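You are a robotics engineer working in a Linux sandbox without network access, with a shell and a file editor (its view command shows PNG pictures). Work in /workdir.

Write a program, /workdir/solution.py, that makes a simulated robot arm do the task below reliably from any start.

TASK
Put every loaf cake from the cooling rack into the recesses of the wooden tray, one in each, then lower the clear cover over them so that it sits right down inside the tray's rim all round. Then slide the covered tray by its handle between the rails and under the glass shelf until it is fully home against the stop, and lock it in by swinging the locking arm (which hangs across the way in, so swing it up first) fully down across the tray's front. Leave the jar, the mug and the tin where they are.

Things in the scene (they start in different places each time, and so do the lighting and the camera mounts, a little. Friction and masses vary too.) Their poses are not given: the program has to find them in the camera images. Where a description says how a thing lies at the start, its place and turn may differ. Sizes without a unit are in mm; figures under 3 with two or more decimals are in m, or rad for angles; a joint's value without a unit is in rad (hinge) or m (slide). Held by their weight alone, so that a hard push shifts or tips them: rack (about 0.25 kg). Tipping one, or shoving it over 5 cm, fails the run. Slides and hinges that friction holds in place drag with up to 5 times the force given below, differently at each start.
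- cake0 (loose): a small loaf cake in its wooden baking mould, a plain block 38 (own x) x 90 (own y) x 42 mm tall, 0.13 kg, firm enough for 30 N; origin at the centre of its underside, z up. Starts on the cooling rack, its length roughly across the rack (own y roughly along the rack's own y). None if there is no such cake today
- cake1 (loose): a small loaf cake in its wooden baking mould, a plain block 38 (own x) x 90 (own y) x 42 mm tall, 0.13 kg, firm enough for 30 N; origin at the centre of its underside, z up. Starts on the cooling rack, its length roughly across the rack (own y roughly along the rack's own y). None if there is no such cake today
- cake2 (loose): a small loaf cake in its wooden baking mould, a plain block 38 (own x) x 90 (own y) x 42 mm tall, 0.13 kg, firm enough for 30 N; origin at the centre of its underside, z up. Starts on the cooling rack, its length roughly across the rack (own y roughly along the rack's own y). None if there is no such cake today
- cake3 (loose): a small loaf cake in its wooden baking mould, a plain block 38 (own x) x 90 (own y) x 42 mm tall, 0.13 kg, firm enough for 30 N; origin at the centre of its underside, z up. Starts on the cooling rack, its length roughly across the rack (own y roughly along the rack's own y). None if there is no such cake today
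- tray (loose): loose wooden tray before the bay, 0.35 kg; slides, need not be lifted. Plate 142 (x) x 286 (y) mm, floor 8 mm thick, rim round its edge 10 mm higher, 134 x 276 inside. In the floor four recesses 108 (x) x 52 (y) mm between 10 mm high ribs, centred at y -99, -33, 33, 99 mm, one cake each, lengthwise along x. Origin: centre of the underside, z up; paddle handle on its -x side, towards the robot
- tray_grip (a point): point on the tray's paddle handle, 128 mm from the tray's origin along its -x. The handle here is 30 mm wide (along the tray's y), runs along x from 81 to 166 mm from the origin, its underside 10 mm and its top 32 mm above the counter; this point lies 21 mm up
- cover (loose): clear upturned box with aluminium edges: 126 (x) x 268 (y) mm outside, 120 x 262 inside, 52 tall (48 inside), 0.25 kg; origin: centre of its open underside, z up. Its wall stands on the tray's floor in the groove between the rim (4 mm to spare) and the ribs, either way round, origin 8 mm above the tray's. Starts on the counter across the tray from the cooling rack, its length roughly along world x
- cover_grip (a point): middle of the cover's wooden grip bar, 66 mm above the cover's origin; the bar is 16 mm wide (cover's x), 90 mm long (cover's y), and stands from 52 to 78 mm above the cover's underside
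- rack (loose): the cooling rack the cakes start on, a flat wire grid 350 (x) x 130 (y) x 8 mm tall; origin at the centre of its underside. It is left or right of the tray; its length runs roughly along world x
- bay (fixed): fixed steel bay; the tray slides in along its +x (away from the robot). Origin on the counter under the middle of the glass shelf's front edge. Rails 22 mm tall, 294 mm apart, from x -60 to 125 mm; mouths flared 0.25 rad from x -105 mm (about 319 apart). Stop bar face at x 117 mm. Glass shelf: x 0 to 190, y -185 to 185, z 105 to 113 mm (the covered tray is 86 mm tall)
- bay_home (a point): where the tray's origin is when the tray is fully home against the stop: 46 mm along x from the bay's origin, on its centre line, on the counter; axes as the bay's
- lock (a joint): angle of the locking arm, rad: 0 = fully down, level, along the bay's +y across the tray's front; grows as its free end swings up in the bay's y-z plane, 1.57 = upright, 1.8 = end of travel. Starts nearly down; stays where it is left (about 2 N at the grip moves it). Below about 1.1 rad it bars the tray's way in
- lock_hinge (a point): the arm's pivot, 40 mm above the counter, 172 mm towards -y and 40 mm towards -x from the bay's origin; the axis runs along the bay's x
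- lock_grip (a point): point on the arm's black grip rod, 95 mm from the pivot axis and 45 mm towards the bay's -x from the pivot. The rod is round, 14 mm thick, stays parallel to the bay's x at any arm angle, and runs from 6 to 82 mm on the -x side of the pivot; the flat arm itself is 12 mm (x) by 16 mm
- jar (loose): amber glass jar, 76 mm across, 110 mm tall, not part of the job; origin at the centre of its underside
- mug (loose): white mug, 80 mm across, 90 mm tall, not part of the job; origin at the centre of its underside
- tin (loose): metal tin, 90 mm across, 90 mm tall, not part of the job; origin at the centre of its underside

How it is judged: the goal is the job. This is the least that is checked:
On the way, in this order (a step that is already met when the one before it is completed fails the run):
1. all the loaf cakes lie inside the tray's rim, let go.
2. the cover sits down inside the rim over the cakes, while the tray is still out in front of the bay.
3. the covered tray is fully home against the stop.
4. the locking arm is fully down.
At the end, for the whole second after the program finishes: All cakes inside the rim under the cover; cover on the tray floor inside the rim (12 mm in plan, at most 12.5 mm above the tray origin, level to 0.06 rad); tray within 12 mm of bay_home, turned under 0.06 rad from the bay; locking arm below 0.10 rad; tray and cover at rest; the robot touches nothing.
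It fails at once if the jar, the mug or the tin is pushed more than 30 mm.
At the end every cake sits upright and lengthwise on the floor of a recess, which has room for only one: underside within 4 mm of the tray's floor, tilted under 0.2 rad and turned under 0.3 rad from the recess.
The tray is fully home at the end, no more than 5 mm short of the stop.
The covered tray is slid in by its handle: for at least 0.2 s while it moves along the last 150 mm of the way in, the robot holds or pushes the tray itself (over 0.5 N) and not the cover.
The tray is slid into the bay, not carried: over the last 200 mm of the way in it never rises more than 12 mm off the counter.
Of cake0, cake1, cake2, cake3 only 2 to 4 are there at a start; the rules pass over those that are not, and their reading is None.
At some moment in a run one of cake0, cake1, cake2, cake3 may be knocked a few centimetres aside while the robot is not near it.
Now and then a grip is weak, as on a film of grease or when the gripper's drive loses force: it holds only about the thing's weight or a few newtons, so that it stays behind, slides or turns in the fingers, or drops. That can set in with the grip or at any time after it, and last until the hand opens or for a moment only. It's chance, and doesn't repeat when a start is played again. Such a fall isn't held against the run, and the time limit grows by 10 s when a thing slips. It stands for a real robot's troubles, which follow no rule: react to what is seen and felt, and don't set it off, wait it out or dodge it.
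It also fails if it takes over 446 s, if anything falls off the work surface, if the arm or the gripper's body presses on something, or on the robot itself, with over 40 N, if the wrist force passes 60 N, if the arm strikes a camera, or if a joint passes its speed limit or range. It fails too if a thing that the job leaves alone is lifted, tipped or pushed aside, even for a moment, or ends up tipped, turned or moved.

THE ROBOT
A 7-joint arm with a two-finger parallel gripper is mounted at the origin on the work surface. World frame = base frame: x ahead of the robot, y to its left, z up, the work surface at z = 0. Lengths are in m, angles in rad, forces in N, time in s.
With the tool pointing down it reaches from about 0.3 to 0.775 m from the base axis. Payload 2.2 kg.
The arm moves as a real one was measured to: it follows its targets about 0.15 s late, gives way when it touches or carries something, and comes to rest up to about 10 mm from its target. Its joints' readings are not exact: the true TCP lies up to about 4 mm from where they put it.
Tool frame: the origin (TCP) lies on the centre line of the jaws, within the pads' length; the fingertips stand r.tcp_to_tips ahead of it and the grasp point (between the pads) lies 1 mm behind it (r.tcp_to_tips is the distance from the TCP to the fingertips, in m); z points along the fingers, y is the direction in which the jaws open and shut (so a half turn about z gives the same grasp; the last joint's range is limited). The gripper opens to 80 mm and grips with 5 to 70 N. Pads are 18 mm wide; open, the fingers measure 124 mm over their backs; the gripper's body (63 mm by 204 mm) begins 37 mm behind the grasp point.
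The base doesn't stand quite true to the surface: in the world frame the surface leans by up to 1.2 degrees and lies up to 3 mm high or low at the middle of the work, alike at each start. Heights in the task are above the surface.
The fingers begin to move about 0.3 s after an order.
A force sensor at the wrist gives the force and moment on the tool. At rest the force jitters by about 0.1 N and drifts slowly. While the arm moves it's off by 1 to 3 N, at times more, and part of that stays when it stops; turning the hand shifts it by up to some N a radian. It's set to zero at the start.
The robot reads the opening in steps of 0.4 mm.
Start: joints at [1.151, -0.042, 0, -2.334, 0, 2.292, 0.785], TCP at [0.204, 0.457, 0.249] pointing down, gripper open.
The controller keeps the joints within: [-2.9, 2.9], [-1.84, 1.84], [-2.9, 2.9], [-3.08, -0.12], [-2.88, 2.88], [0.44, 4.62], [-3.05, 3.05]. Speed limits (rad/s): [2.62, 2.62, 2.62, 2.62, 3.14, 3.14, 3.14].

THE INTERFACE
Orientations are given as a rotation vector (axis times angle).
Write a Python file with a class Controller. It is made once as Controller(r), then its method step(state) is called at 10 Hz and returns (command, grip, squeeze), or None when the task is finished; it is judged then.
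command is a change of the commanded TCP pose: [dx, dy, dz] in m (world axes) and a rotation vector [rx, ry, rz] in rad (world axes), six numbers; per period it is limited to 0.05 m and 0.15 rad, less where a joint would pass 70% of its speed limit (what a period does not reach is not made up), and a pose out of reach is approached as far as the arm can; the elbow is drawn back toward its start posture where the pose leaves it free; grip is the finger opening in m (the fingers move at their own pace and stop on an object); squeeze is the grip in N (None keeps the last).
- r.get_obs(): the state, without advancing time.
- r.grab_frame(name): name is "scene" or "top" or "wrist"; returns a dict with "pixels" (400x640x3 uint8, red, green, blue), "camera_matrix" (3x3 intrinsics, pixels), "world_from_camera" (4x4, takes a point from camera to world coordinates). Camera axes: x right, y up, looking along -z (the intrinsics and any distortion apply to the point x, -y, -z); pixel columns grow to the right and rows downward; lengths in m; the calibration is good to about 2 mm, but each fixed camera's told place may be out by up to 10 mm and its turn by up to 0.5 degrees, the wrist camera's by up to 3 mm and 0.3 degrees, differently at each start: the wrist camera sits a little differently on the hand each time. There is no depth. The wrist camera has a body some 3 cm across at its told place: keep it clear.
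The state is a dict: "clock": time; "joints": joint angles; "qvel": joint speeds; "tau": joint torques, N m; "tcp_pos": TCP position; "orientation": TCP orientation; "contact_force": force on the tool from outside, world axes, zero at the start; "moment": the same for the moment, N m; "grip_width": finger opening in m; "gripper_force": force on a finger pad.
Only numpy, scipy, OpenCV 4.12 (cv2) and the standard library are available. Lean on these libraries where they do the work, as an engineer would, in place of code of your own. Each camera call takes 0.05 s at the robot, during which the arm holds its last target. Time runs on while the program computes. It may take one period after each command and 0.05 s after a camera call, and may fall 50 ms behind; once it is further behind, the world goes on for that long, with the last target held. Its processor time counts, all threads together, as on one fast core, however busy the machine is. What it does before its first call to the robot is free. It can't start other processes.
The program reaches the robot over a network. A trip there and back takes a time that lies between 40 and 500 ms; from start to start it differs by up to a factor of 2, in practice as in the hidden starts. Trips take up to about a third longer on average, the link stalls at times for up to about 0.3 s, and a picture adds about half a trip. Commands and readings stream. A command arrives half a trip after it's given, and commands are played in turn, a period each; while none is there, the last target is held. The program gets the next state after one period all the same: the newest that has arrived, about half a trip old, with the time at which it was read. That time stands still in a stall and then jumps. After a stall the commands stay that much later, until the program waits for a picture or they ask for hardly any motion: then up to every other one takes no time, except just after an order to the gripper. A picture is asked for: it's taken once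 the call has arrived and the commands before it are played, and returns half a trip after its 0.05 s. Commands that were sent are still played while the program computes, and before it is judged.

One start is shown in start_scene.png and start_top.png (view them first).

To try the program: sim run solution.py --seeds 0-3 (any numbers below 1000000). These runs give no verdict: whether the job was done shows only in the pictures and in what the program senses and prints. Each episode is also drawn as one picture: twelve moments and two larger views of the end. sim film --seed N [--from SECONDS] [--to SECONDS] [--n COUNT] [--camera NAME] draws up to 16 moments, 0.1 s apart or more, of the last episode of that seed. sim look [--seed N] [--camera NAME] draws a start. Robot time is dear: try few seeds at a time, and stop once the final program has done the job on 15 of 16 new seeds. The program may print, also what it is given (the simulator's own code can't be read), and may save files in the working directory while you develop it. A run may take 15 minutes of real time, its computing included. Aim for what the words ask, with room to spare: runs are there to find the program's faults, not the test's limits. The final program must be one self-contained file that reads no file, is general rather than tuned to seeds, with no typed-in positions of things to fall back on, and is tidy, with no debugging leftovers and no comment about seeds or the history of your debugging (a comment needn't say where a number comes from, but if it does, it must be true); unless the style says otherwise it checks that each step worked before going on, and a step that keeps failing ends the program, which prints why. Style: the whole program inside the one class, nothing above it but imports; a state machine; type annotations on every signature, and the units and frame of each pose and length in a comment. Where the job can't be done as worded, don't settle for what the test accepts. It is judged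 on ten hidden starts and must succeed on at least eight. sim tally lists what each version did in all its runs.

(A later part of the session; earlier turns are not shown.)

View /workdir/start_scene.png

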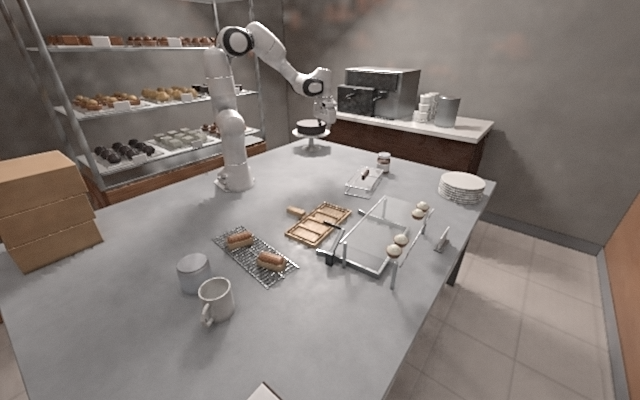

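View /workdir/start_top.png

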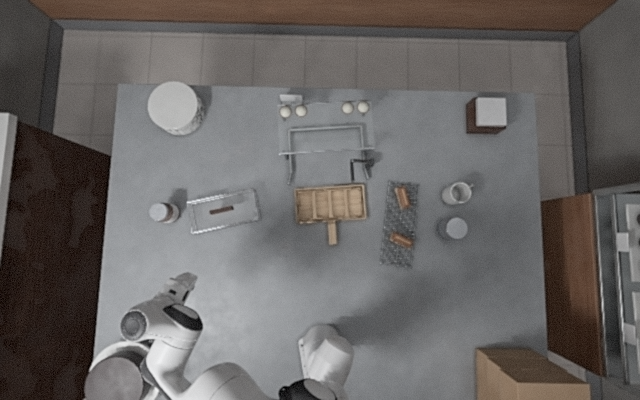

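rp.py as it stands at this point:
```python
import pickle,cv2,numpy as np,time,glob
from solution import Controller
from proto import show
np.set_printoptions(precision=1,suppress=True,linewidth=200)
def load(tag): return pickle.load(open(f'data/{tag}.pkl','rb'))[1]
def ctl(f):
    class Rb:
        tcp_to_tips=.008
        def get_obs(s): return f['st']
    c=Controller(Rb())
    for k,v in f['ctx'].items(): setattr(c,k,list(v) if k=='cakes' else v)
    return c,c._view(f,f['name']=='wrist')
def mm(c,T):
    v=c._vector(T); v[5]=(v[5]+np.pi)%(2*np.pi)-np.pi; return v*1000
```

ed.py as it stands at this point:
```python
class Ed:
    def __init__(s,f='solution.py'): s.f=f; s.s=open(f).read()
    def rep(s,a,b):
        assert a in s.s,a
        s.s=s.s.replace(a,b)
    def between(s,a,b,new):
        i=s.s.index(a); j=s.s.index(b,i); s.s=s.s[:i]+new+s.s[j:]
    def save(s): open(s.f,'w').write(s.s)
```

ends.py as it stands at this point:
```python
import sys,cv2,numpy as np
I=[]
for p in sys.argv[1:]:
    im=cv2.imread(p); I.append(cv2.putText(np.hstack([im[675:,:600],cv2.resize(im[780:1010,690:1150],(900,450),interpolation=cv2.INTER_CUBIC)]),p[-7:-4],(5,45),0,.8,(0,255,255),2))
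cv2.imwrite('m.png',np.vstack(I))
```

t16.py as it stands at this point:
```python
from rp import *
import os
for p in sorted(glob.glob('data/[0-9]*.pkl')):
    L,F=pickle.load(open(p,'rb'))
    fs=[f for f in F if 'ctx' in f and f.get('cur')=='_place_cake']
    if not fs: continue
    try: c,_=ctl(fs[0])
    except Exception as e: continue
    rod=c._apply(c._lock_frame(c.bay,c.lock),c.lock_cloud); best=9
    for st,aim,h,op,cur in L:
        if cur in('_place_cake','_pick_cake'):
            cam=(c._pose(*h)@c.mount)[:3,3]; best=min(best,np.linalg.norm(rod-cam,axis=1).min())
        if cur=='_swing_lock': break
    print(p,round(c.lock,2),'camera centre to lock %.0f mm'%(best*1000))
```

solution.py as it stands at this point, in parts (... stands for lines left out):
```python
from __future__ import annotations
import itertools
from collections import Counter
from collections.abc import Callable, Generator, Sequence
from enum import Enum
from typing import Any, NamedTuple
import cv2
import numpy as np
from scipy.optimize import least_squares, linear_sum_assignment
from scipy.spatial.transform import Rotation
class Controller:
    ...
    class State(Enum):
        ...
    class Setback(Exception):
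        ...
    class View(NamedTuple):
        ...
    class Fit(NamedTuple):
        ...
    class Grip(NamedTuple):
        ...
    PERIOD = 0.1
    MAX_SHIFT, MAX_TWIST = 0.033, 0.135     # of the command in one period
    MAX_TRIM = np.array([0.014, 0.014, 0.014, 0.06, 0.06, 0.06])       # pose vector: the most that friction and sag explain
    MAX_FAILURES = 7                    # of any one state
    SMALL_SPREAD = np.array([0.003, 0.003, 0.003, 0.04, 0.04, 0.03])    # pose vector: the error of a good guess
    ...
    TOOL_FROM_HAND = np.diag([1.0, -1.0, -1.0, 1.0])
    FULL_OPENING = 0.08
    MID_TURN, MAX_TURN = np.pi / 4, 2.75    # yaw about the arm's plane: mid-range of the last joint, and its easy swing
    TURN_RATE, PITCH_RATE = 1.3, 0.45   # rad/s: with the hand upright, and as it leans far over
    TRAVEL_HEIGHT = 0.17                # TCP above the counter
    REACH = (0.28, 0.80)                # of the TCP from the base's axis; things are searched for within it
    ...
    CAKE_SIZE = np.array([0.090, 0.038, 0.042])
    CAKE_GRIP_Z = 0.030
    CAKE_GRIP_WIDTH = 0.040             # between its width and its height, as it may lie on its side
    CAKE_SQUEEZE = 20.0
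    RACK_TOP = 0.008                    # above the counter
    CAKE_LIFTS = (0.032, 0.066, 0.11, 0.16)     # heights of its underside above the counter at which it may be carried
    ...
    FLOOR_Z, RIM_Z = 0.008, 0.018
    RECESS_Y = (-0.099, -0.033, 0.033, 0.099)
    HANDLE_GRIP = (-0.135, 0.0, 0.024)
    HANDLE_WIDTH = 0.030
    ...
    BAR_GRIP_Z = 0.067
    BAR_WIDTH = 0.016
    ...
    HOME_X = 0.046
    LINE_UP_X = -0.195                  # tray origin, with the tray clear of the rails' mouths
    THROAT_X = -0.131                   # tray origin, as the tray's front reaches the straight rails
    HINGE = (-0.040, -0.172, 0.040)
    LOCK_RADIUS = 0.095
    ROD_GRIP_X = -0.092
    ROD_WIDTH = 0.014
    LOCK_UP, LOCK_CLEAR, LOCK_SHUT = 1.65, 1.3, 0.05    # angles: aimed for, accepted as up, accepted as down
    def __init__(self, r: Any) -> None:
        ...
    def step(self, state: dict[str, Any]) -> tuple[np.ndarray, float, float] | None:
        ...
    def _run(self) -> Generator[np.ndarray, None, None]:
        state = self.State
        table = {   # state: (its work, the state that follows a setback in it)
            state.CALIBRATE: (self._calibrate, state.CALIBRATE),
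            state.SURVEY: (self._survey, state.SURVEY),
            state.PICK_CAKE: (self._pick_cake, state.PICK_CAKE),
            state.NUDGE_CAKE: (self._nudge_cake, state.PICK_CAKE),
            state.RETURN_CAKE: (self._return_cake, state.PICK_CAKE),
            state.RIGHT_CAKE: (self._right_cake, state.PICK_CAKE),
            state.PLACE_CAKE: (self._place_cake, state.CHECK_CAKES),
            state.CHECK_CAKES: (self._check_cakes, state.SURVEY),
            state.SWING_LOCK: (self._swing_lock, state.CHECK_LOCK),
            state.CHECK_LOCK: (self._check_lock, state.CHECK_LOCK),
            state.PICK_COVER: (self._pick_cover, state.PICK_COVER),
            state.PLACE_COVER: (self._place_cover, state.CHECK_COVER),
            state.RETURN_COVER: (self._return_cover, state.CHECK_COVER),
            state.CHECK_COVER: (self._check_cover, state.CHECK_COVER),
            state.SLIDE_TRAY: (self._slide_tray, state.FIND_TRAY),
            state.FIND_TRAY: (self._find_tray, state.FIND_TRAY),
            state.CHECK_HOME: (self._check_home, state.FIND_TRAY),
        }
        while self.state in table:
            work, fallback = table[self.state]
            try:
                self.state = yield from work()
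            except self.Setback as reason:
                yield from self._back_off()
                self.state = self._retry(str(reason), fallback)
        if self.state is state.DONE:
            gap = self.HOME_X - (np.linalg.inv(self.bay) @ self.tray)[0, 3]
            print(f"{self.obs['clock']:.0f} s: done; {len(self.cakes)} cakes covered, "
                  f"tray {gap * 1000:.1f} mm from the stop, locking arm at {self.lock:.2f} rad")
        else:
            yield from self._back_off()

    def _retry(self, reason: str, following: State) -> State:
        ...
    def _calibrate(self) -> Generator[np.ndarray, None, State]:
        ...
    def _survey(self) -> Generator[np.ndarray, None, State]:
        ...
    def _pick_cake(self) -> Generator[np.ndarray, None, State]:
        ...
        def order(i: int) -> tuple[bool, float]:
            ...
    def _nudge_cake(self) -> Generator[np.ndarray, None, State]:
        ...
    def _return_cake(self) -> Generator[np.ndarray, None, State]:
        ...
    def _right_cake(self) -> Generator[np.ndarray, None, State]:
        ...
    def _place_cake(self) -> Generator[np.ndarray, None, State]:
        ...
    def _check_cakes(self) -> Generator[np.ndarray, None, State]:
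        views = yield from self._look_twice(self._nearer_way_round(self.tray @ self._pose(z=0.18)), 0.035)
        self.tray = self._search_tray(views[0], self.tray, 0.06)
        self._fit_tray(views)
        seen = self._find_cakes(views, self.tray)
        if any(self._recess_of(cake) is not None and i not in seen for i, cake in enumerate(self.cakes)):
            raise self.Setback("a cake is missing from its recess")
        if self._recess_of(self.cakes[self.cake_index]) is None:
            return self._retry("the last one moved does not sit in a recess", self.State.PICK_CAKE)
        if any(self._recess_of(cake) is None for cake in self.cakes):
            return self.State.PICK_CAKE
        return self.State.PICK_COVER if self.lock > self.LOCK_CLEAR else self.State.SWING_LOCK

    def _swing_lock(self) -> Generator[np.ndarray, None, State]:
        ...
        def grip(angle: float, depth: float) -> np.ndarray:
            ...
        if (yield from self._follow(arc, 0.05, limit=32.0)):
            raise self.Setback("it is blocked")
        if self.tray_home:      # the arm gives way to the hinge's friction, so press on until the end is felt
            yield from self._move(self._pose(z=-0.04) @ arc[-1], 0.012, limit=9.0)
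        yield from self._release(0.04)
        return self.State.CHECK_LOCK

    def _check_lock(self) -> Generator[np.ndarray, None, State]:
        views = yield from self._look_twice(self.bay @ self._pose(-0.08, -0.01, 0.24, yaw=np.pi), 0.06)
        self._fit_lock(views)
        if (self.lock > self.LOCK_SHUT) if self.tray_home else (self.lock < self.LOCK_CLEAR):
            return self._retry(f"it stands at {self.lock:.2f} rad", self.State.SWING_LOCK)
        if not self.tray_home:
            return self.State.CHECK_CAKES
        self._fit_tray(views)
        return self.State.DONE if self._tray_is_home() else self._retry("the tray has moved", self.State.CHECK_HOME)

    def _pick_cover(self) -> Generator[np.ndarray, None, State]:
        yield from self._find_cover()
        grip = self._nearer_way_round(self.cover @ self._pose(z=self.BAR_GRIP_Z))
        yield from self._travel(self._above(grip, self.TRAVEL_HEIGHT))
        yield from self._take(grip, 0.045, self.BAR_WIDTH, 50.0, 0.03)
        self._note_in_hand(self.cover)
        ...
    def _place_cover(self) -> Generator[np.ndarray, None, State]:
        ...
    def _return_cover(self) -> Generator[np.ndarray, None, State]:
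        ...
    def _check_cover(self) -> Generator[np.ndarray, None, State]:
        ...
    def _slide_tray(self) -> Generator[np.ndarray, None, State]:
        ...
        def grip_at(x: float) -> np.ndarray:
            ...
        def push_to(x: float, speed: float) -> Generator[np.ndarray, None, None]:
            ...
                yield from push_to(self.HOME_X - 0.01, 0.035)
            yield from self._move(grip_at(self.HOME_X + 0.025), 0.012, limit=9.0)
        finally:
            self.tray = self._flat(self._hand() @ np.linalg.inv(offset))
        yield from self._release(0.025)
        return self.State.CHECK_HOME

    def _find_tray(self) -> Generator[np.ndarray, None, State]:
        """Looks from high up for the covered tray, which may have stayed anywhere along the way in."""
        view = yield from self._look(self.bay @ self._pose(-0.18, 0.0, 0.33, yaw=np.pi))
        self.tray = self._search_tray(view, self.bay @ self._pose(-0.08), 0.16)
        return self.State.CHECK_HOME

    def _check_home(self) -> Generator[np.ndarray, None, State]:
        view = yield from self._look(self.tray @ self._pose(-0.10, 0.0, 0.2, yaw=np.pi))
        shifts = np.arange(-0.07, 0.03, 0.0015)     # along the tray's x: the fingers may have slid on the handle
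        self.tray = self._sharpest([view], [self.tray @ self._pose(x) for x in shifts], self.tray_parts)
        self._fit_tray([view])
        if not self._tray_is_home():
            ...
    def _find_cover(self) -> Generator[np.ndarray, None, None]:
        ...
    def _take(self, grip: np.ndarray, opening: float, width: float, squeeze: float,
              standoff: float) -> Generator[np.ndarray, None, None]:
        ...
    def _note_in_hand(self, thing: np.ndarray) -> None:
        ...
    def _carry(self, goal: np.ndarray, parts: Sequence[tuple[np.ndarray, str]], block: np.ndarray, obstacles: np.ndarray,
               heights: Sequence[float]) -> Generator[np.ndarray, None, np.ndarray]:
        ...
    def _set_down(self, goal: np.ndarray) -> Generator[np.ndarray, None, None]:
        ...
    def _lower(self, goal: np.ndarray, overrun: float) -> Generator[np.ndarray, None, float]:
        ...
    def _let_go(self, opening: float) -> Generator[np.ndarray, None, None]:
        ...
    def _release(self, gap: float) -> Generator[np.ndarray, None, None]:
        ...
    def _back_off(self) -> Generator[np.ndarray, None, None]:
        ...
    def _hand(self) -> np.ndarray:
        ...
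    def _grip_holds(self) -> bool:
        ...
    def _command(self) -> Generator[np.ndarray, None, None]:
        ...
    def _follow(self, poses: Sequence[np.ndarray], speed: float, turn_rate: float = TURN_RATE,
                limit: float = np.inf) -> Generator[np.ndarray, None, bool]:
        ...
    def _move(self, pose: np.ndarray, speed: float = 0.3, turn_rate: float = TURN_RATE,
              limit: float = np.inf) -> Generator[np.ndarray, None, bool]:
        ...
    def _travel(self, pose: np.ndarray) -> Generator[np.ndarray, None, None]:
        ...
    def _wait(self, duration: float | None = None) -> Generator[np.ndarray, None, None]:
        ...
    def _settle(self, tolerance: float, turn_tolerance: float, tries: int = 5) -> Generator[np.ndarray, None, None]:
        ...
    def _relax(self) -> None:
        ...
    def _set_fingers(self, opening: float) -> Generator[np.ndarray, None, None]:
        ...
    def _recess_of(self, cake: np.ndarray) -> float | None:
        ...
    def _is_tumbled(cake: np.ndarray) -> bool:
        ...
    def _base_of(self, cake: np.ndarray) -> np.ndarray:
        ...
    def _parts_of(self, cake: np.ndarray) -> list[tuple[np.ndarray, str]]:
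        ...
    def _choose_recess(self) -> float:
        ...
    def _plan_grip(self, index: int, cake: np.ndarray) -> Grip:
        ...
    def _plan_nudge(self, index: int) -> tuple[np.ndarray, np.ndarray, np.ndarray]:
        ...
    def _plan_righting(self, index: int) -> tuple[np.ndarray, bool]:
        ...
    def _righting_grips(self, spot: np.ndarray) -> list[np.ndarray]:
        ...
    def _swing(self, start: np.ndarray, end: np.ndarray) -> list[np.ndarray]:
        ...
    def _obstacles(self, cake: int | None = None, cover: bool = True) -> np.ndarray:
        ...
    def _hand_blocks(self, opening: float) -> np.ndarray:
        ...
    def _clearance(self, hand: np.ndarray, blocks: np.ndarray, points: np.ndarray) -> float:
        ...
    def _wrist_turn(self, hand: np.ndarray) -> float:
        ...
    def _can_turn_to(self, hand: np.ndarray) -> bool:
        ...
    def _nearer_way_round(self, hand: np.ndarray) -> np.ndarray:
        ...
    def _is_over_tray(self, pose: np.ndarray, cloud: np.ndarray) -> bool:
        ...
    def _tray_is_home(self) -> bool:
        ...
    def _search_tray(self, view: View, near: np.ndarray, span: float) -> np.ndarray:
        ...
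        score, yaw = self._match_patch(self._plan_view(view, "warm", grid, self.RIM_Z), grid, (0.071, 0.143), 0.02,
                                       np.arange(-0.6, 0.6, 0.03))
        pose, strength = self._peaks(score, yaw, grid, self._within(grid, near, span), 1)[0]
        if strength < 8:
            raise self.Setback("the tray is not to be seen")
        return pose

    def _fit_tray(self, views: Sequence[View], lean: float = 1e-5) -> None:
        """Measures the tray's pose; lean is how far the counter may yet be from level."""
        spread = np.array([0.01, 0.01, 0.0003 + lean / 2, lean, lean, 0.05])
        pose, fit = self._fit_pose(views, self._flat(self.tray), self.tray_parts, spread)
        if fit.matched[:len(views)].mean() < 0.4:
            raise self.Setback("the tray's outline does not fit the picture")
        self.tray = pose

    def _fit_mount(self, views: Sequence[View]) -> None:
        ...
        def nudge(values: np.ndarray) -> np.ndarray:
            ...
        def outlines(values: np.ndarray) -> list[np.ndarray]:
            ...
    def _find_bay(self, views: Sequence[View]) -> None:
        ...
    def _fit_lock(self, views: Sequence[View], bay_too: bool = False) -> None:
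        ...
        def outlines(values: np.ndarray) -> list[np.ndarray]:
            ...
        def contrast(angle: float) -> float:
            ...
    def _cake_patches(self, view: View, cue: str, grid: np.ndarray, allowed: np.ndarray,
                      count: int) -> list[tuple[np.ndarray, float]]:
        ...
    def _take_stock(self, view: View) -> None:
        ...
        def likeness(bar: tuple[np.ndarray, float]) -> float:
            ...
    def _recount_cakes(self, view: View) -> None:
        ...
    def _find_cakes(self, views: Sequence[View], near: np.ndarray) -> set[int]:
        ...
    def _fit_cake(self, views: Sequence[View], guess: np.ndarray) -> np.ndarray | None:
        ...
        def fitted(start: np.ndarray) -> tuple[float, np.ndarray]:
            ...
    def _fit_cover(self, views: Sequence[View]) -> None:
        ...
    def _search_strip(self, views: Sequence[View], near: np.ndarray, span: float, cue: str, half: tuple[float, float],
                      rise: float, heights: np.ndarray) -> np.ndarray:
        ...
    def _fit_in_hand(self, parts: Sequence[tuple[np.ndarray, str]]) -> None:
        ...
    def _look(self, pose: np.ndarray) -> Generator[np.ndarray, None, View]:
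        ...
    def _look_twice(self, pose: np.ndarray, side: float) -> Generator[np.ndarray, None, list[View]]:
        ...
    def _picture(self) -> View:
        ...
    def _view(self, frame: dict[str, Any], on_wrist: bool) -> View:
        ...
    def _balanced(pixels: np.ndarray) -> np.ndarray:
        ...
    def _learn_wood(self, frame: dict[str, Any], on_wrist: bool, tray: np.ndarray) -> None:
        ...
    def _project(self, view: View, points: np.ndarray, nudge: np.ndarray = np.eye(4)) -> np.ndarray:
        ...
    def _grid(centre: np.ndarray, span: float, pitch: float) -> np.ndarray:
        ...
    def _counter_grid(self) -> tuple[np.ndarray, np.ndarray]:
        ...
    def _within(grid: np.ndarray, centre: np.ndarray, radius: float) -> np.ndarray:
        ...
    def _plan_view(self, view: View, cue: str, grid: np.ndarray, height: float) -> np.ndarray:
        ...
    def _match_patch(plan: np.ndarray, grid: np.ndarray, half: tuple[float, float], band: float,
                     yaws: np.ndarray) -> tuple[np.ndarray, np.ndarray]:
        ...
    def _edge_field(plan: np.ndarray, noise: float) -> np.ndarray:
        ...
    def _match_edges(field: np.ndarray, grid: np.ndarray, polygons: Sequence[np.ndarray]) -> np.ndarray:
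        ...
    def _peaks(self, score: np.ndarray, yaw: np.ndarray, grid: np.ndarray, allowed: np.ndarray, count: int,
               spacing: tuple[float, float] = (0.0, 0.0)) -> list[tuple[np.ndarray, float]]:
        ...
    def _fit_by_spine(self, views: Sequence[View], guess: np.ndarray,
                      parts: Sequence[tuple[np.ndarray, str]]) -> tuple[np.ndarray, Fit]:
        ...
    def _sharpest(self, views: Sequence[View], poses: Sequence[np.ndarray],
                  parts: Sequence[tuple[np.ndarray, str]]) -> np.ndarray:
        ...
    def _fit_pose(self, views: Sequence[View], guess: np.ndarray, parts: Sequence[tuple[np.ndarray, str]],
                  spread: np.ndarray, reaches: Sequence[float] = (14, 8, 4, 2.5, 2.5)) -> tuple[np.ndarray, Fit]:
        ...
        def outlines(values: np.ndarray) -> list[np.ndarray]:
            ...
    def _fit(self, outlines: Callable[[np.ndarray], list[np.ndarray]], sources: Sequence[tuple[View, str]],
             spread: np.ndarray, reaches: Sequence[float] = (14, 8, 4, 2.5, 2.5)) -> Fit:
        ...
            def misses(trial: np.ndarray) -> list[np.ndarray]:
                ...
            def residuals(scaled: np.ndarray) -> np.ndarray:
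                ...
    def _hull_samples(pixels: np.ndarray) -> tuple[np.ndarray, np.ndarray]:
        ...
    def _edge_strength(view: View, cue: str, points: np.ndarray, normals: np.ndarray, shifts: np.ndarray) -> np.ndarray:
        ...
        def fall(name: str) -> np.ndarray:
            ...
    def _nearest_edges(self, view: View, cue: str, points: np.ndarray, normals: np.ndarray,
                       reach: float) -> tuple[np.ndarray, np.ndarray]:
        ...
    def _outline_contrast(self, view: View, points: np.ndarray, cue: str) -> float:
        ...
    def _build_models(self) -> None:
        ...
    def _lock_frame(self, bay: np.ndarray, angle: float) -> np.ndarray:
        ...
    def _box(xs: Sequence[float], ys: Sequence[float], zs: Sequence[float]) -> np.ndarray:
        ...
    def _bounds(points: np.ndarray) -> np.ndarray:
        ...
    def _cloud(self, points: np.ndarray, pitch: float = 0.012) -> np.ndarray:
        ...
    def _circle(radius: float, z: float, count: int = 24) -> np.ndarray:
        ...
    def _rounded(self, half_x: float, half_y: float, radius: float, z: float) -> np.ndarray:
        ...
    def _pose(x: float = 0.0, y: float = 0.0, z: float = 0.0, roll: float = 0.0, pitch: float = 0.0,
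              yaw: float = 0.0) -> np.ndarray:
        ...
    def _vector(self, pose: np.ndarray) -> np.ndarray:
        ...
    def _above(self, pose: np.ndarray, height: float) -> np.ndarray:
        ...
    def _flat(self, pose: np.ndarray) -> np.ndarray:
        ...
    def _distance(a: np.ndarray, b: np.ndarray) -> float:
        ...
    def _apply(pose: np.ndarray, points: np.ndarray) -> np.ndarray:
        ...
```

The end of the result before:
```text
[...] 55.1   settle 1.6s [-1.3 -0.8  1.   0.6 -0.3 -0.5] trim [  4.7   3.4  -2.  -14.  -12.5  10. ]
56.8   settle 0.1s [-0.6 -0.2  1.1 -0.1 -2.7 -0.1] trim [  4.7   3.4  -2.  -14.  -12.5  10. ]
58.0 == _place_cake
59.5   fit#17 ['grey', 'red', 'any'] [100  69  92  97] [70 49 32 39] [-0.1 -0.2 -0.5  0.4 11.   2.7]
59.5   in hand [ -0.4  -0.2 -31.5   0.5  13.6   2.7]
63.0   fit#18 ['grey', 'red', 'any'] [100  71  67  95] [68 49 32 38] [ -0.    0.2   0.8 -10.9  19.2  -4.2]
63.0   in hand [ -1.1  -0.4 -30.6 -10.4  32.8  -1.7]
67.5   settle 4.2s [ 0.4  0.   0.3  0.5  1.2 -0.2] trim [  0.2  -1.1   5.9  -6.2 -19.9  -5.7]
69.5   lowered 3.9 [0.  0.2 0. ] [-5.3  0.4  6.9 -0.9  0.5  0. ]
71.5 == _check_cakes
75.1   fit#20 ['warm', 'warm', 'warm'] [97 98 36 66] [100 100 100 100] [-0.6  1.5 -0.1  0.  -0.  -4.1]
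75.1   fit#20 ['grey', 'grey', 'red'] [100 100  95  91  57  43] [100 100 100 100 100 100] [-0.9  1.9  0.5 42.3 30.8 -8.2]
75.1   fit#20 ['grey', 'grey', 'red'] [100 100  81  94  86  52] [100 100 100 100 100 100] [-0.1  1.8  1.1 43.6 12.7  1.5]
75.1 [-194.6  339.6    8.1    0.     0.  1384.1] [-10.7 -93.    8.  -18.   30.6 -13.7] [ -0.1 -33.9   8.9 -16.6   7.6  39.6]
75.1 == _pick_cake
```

```bash
cd /workdir && cat > t17.py <<'E'
from rp import *
for p in sorted(glob.glob('data/[0-9]*.pkl')):
    L,F=pickle.load(open(p,'rb')); out=[]; prev=None; pt=0
    for f in F:
        if 'ctx' not in f or not f['ctx']['cakes']: continue
        x=f['ctx']; t=f['st']['clock']
        if prev is not None:
            d=np.linalg.norm((x['tray']-prev['tray'])[:2,3]); a=abs(np.arcsin((np.linalg.inv(x['tray'])@prev['tray'])[1,0]))
            if f['cur'] not in('_check_home','_check_lock','_find_tray') and (d>.0025 or a>.012): out.append('tray %.0fmm %.3f @%.0f'%(d*1000,a,t))
            for i,(u,v) in enumerate(zip(x['cakes'],prev['cakes'])):
                d=np.linalg.norm((u-v)[:2,3])
                if .012<d<.12 and v[2,3]<.02 and u[2,3]<.02: out.append('cake%d %.0fmm @%.0f'%(i,d*1000,t))
        prev=x
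    tc=[f['st']['clock'] for f in F if f.get('cur')=='_pick_cover']
    print(p,len(prev['cakes']) if prev else 0,'cover at',round(tc[0]) if tc else None,out)
E
python3 t17.py;  grep -v "'grey', 'grey'\] " data/485152.txt | cut -c1-200 | sed -n '/^15[0-9]\./,/^19[0-9]\./p' | head -40
```

```text
data/003993.pkl 2 cover at 98 ['cake0 39mm @22']
data/063424.pkl 3 cover at 134 ['cake1 19mm @49', 'tray 4mm 0.036 @78', 'cake1 19mm @78']
data/069797.pkl 4 cover at 146 ['cake3 70mm @73', 'tray 3mm 0.000 @178']
data/256475.pkl 2 cover at 84 []
data/385238.pkl 4 cover at 163 ['cake1 48mm @22']
data/472554.pkl 2 cover at 93 []
data/480883.pkl 2 cover at 104 ['cake0 13mm @72', 'cake0 26mm @95']
data/485152.pkl 4 cover at 188 ['cake0 71mm @50']
data/557126.pkl 3 cover at 136 ['cake1 47mm @60']
data/563096.pkl 4 cover at 170 ['cake3 73mm @52']
data/627623.pkl 3 cover at 116 ['tray 3mm 0.007 @70', 'cake0 17mm @70']
data/656718.pkl 3 cover at 176 ['cake0 70mm @119']
data/658341.pkl 4 cover at 169 ['cake0 51mm @85']
data/694106.pkl 2 cover at 206 ['cake1 32mm @50', 'cake0 65mm @67']
152.6 == _check_lock
156.4   fit#36 ['dark', 'dark'] [68  0] [100   0] [ 0.  -0.1 -0.   0.  -0.  -0.1  4.5]
156.4 SETBACK the bay and its locking arm do not fit the picture
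156.4 == _back_off
156.9 == _check_lock
160.5   fit#38 ['dark', 'dark'] [ 0 78] [  0 100] [ 0.2 -0.  -0.   0.  -0.  -0.   3.5]
160.5 SETBACK the bay and its locking arm do not fit the picture
160.5 == _back_off
161.0 == _check_lock
164.4   fit#40 ['dark', 'dark'] [69 92] [100  36] [-0.8 -0.1 -0.   0.  -0.  -0.4  4. ]
164.4 tray in bay [-195.9    8.3   -0.3   -0.    -0.   -38. ] lock 1.454
164.4 == _check_cakes
168.1   fit#42 ['warm', 'warm', 'warm'] [99 99 27 50] [100 100  38  38] [-0.3  0.5 -0.1 -0.  -0.  11.1]
168.1   fit#42 ['grey', 'grey', 'red'] [85 90 70 76 52 45] [100 100 100 100 100 100] [ -3.1  -4.5   0.5 -79.1 100.9 -55.5]
168.1   fit#42 ['grey', 'grey', 'red'] [100 100  80  98  82  92] [100 100 100 100 100 100] [-0.7  0.2  0.1 -3.2  6.3 -3.8]
168.1   fit#42 ['grey', 'grey', 'red'] [100 100  90  99  91  46] [100 100 100 100 100 100] [ -0.5  -0.3   1.1 -11.3  -5.3   1.5]
168.1   fit#42 ['grey', 'grey', 'red'] [100 100  79  91  85  90] [100 100 100 100 100 100] [-0.6  2.1 -0.1  7.3 23.2  3.2]
168.1 [   -5.8   -33.1     8.2    -3.2     6.3 -3138.1] [   2.6  101.1    8.6  -79.1  100.9 3093.5] [   -3.     32.1     9.2   -11.3    -5.3 -3132.8] [   -2.8   -99.      8.      7.3    23.2 -3131.1]
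168.1 == _pick_cake
172.5   fit#44 ['grey', 'grey', 'red'] [64 58 76 87 83 87] [100 100 100 100 100 100] [-3.3  0.3  3.2 -3.7 95.  -0.7]
172.5   fit#44 ['grey', 'grey', 'red'] [100 100  78  90  90  76] [100 100 100  92 100  87] [ -0.2  -1.3   1.6 -19.9 -15.1 -10.1]
172.5   fit#44 ['grey', 'grey', 'red'] [ 97 100  87  88  72  87] [100 100 100 100 100 100] [  0.1   0.3  -0.4 -10.   12.    3.6]
172.5   fit#44 ['grey', 'grey', 'red'] [27 14 33 53 39 42] [100  56 100  56 100  51] [ 6.  -1.   3.7 74.7 76.3 37.5]
172.5 == _survey
175.0 [  -6.8  -31.5    9.7  -19.9  -15.1 3138.8] [   2.6  101.1    8.6  -79.1  100.9 3093.5] [   -2.     31.9     7.7   -10.     12.  -3130.7] [   -2.8   -99.      8.      7.3    23.2 -3131.1]
175.0 == _pick_cake
180.8   fit#47 ['grey', 'grey', 'red'] [100 100  95  88  80  46] [100 100 100 100 100 100] [ 1.4  0.6  1.  -7.7 -6.1 -6.7]
180.8   fit#47 ['grey', 'grey', 'red'] [100 100  88  74  77  73] [100 100 100 100 100 100] [  1.6  -1.    0.2 -47.5 -16.8 -11.9]
180.8   fit#47 ['grey', 'grey', 'red'] [100 100  86  98  65  87] [100 100 100 100 100 100] [  1.1   0.6   0.1   0.1 -11.   -2.5]
180.8   fit#47 ['grey', 'grey', 'red'] [20  4 38 29 36 42] [ 90 100  73 100  64 100] [ 6.5  0.6  6.5 65.9 42.2 61.6]
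180.8 == _check_cakes
184.5   fit#49 ['warm', 'warm', 'warm'] [97 97 82 60] [100 100 100 100] [ 0.2 -0.4 -0.1 -0.  -0.  10.8]
184.5   fit#49 ['grey', 'grey', 'red'] [100 100  86  93  75  67] [100 100 100 100 100 100] [  0.9  -2.    0.6 -14.1 -17.    3.4]
184.5   fit#49 ['grey', 'grey', 'red'] [100 100  88  93  85  92] [100 100 100 100 100 100] [ 1.5  0.2  1.  -4.9  3.4 -2.6]
184.5   fit#49 ['grey', 'grey', 'red'] [100 100  97  91  93  83] [100 100 100 100 100 100] [  2.1  -0.3  -0.3  -9.6 -16.2   2.3]
184.5   fit#49 ['grey', 'grey', 'red'] [100 100  89  77  78  77] [100 100 100 100 100 100] [  0.9   1.8   0.3   8.6 -10.6 -10.8]
184.5 [   -5.9   -32.9     9.1    -4.9     3.4 -3136.5] [   -1.4    98.5     8.7   -14.1   -17.  -3130.5] [   -3.6    32.4     7.8    -9.6   -16.2 -3131.6] [  -4.3  -98.8    8.5    8.6  -10.6 3138.4]
184.5 == _pick_cover
189.4   fit#51 ['bar', 'bar'] [ 96 100] [100 100] [ 0.5 -0.9  0.9 -1.  12.8 10.3]
189.4   fit#51 ['bar', 'bar', 'metal'] [ 94 100  99 100 100 100] [100 100  72  67  73  69] [  0.6  -0.4  -0.2  -4.5 -10.1  -0.3]
```

```bash
cd /workdir && python3 - <<'E'
from ed import Ed
e=Ed()
e.rep('''        self._fit_tray(views)
        seen = self._find_cakes(views, self.tray)
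''','''        if self._fit_tray(views) < 0.6:
            return self._retry("the tray has moved between the two pictures", self.State.CHECK_CAKES)
        seen = self._find_cakes(views, self.tray)
''')
e.rep('''lean: float = 1e-5) -> None:
        """Measures the tray's pose; lean is how far the counter may yet be from level."""
''','''lean: float = 1e-5) -> float:
        """Measures the tray's pose, and returns the share of its rim that fits in the worst of the views.

        The lean is how far the counter may yet be from level.
        """
''')
e.rep('''            raise self.Setback("the tray's outline does not fit the picture")
        self.tray = pose
''','''            raise self.Setback("the tray's outline does not fit the picture")
        self.tray = pose
        return float(fit.matched[:len(views)].min())
''')
e.save()
E
grep -h "\['warm', 'warm', 'warm'\]" data/*.txt | grep -v ' fit#6 ' | sed -E 's/.*warm.\] \[ *([0-9]+) +([0-9]+).*/\1 \2/' | awk '{m=$1<$2?$1:$2; print m}' | sort -n | head -20 | xargs; md5sum solution.py; sim run solution.py --seeds 108-111
```

```text
22 27 53 53 53 55 57 58 66 67 76 78 78 95 95 96 97 97 97 97
5c7360a305b21b50e27324b379c5093a  solution.py
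seed 108: ran (227.11 s, 9.05 s of it while the program computed)
  peaks (forces smoothed over 0.04 s; joint_speed as a share of its limit): {'wrist_N': 24.28, 'joint_speed': 0.48}
  printed:
    225 s: done; 3 cakes covered, tray -3.7 mm from the stop, locking arm at -0.01 rad
seed 109: ran (210.73 s, 7.08 s of it while the program computed)
  peaks (forces smoothed over 0.04 s; joint_speed as a share of its limit): {'wrist_N': 26.11, 'joint_speed': 0.53}
  printed:
    156 s: trouble trying to slide the tray home: it catches on a rail
    160 s: trouble trying to check that the tray is home: it is not against the stop
    209 s: done; 2 cakes covered, tray -0.4 mm from the stop, locking arm at -0.02 rad
seed 110: ran (195.32 s, 7.02 s of it while the program computed)
  peaks (forces smoothed over 0.04 s; joint_speed as a share of its limit): {'wrist_N': 23.35, 'joint_speed': 0.49}
  printed:
    48 s: trouble trying to check the cakes: the last one moved does not sit in a recess
    194 s: done; 2 cakes covered, tray 0.5 mm from the stop, locking arm at -0.01 rad
seed 111: ran (101.22 s, 6.39 s of it while the program computed)
  peaks (forces smoothed over 0.04 s; joint_speed as a share of its limit): {'wrist_N': 2.88, 'joint_speed': 0.4}
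  printed:
    52 s: trouble trying to pick up a cake: there is no room for the hand
    53 s: trouble trying to push a cake into the open: it is hemmed in on all sides
    59 s: trouble trying to pick up a cake: there is no room for the hand
    61 s: trouble trying to push a cake into the open: it is hemmed in on all sides
    64 s: trouble trying to pick up a cake: there is no room for the hand
    66 s: trouble trying to push a cake into the open: it is hemmed in on all sides
    69 s: trouble trying to pick up a cake: there is no room for the hand
    71 s: trouble trying to push a cake into the open: it is hemmed in on all sides
    74 s: trouble trying to pick up a cake: there is no room for the hand
    76 s: trouble trying to push a cake into the open: it is hemmed in on all sides
    79 s: trouble trying to pick up a cake: there is no room for the hand
    98 s: trouble trying to pick up a cake: there is no room for the hand
    Giving up after 7 failures to pick up a cake: there is no room for the hand
seed 108 drawn, picture: /workdir/pics/film_35_108.png
seed 109 drawn, picture: /workdir/pics/film_35_109.png
seed 110 drawn, picture: /workdir/pics/film_35_110.png
seed 111 drawn, picture: /workdir/pics/film_35_111.png
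4 run
```

View /workdir/pics/film_35_111.png

```bash
cd /workdir && python3 ends.py pics/film_35_108.png pics/film_35_109.png pics/film_35_110.png; sim tally | tail -1; grep "\['warm', 'warm', 'warm'\]" data/*.txt | grep -E "warm.\] \[ *([5-7][0-9]|[0-9]+ +[5-7][0-9]) " | cut -c1-130
```

View /workdir/m.png

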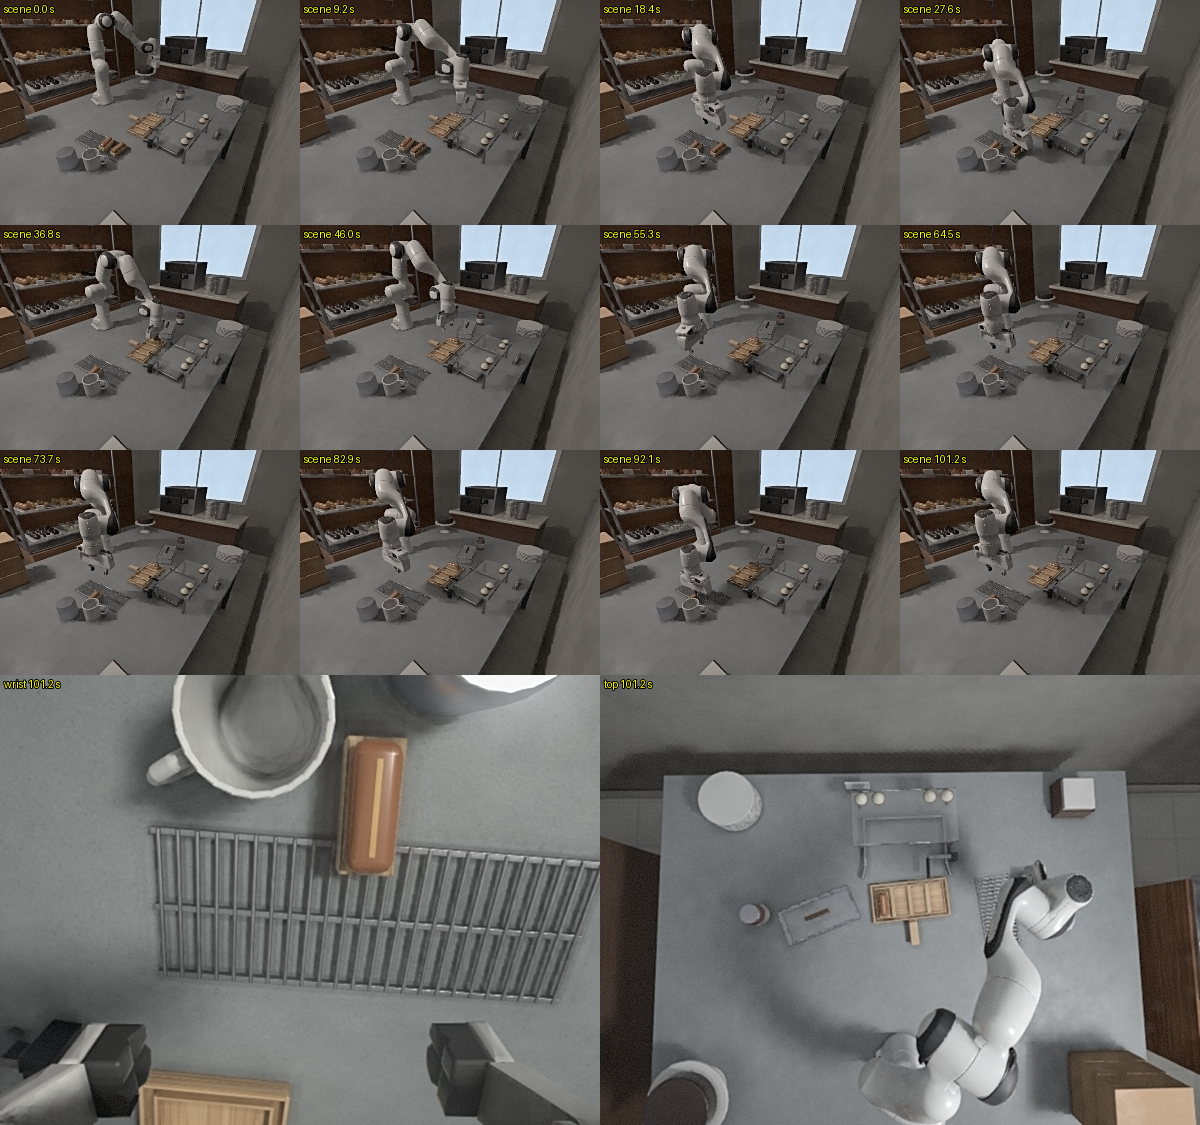

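```text
version 18, solution.py as it stands: 4 runs, on seeds 108-111; peak wrist force 26 N, highest fall 0 mm, largest shift of a thing to be left alone 0 mm
data/003993.txt:173.6   fit#34 ['warm', 'warm', 'warm'] [53 78 49 47] [ 88  85 100 100] [-0.1  0.3 -0.3 -0.  -0.   6.1]
data/063424.txt:214.6   fit#41 ['warm', 'warm', 'warm'] [53 70 48 24] [ 86  85 100 100] [ 0.9  1.   0.9 -0.  -0.  11.6]
data/385238.txt:244.8   fit#50 ['warm', 'warm', 'warm'] [67 85 44 77] [ 87  85 100 100] [ 0.3  0.6 -0.2 -0.  -0.   2.9]
data/472554.txt:185.2   fit#35 ['warm', 'warm', 'warm'] [66 75 53 46] [ 88  86 100 100] [ 1.   1.2  0.2 -0.  -0.  13.1]
data/480883.txt:178.9   fit#38 ['warm', 'warm', 'warm'] [53 79 59 48] [ 88  86 100 100] [ 0.1  0.2  0.1 -0.  -0.   6.4]
data/485152.txt:261.9   fit#59 ['warm', 'warm', 'warm'] [57 60 52 37] [ 89  88 100 100] [ 1.2  0.7  0.7 -0.  -0.  15.1]
data/563096.txt:240.4   fit#52 ['warm', 'warm', 'warm'] [55 81 60 66] [ 88  88 100 100] [ 0.3  0.6  0.   0.  -0.   2.7]
data/627623.txt:295.0   fit#62 ['warm', 'warm', 'warm'] [78 90 43 62] [ 83  81 100 100] [ 4.8 -0.2 -0.2  0.   0.  -4.6]
data/656718.txt:256.2   fit#46 ['warm', 'warm', 'warm'] [78 88 48 60] [ 87  85 100 100] [ 0.   0.7  0.4 -0.  -0.   3.3]
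data/658341.txt:248.9   fit#48 ['warm', 'warm', 'warm'] [58 78 53 17] [ 88  84 100 100] [ 1.6  0.5  0.3 -0.  -0.  11. ]
data/694106.txt:294.2   fit#52 ['warm', 'warm', 'warm'] [81 76 71 31] [ 86  87 100 100] [ 0.1  0.3  0.6  0.  -0.   3.2]
```

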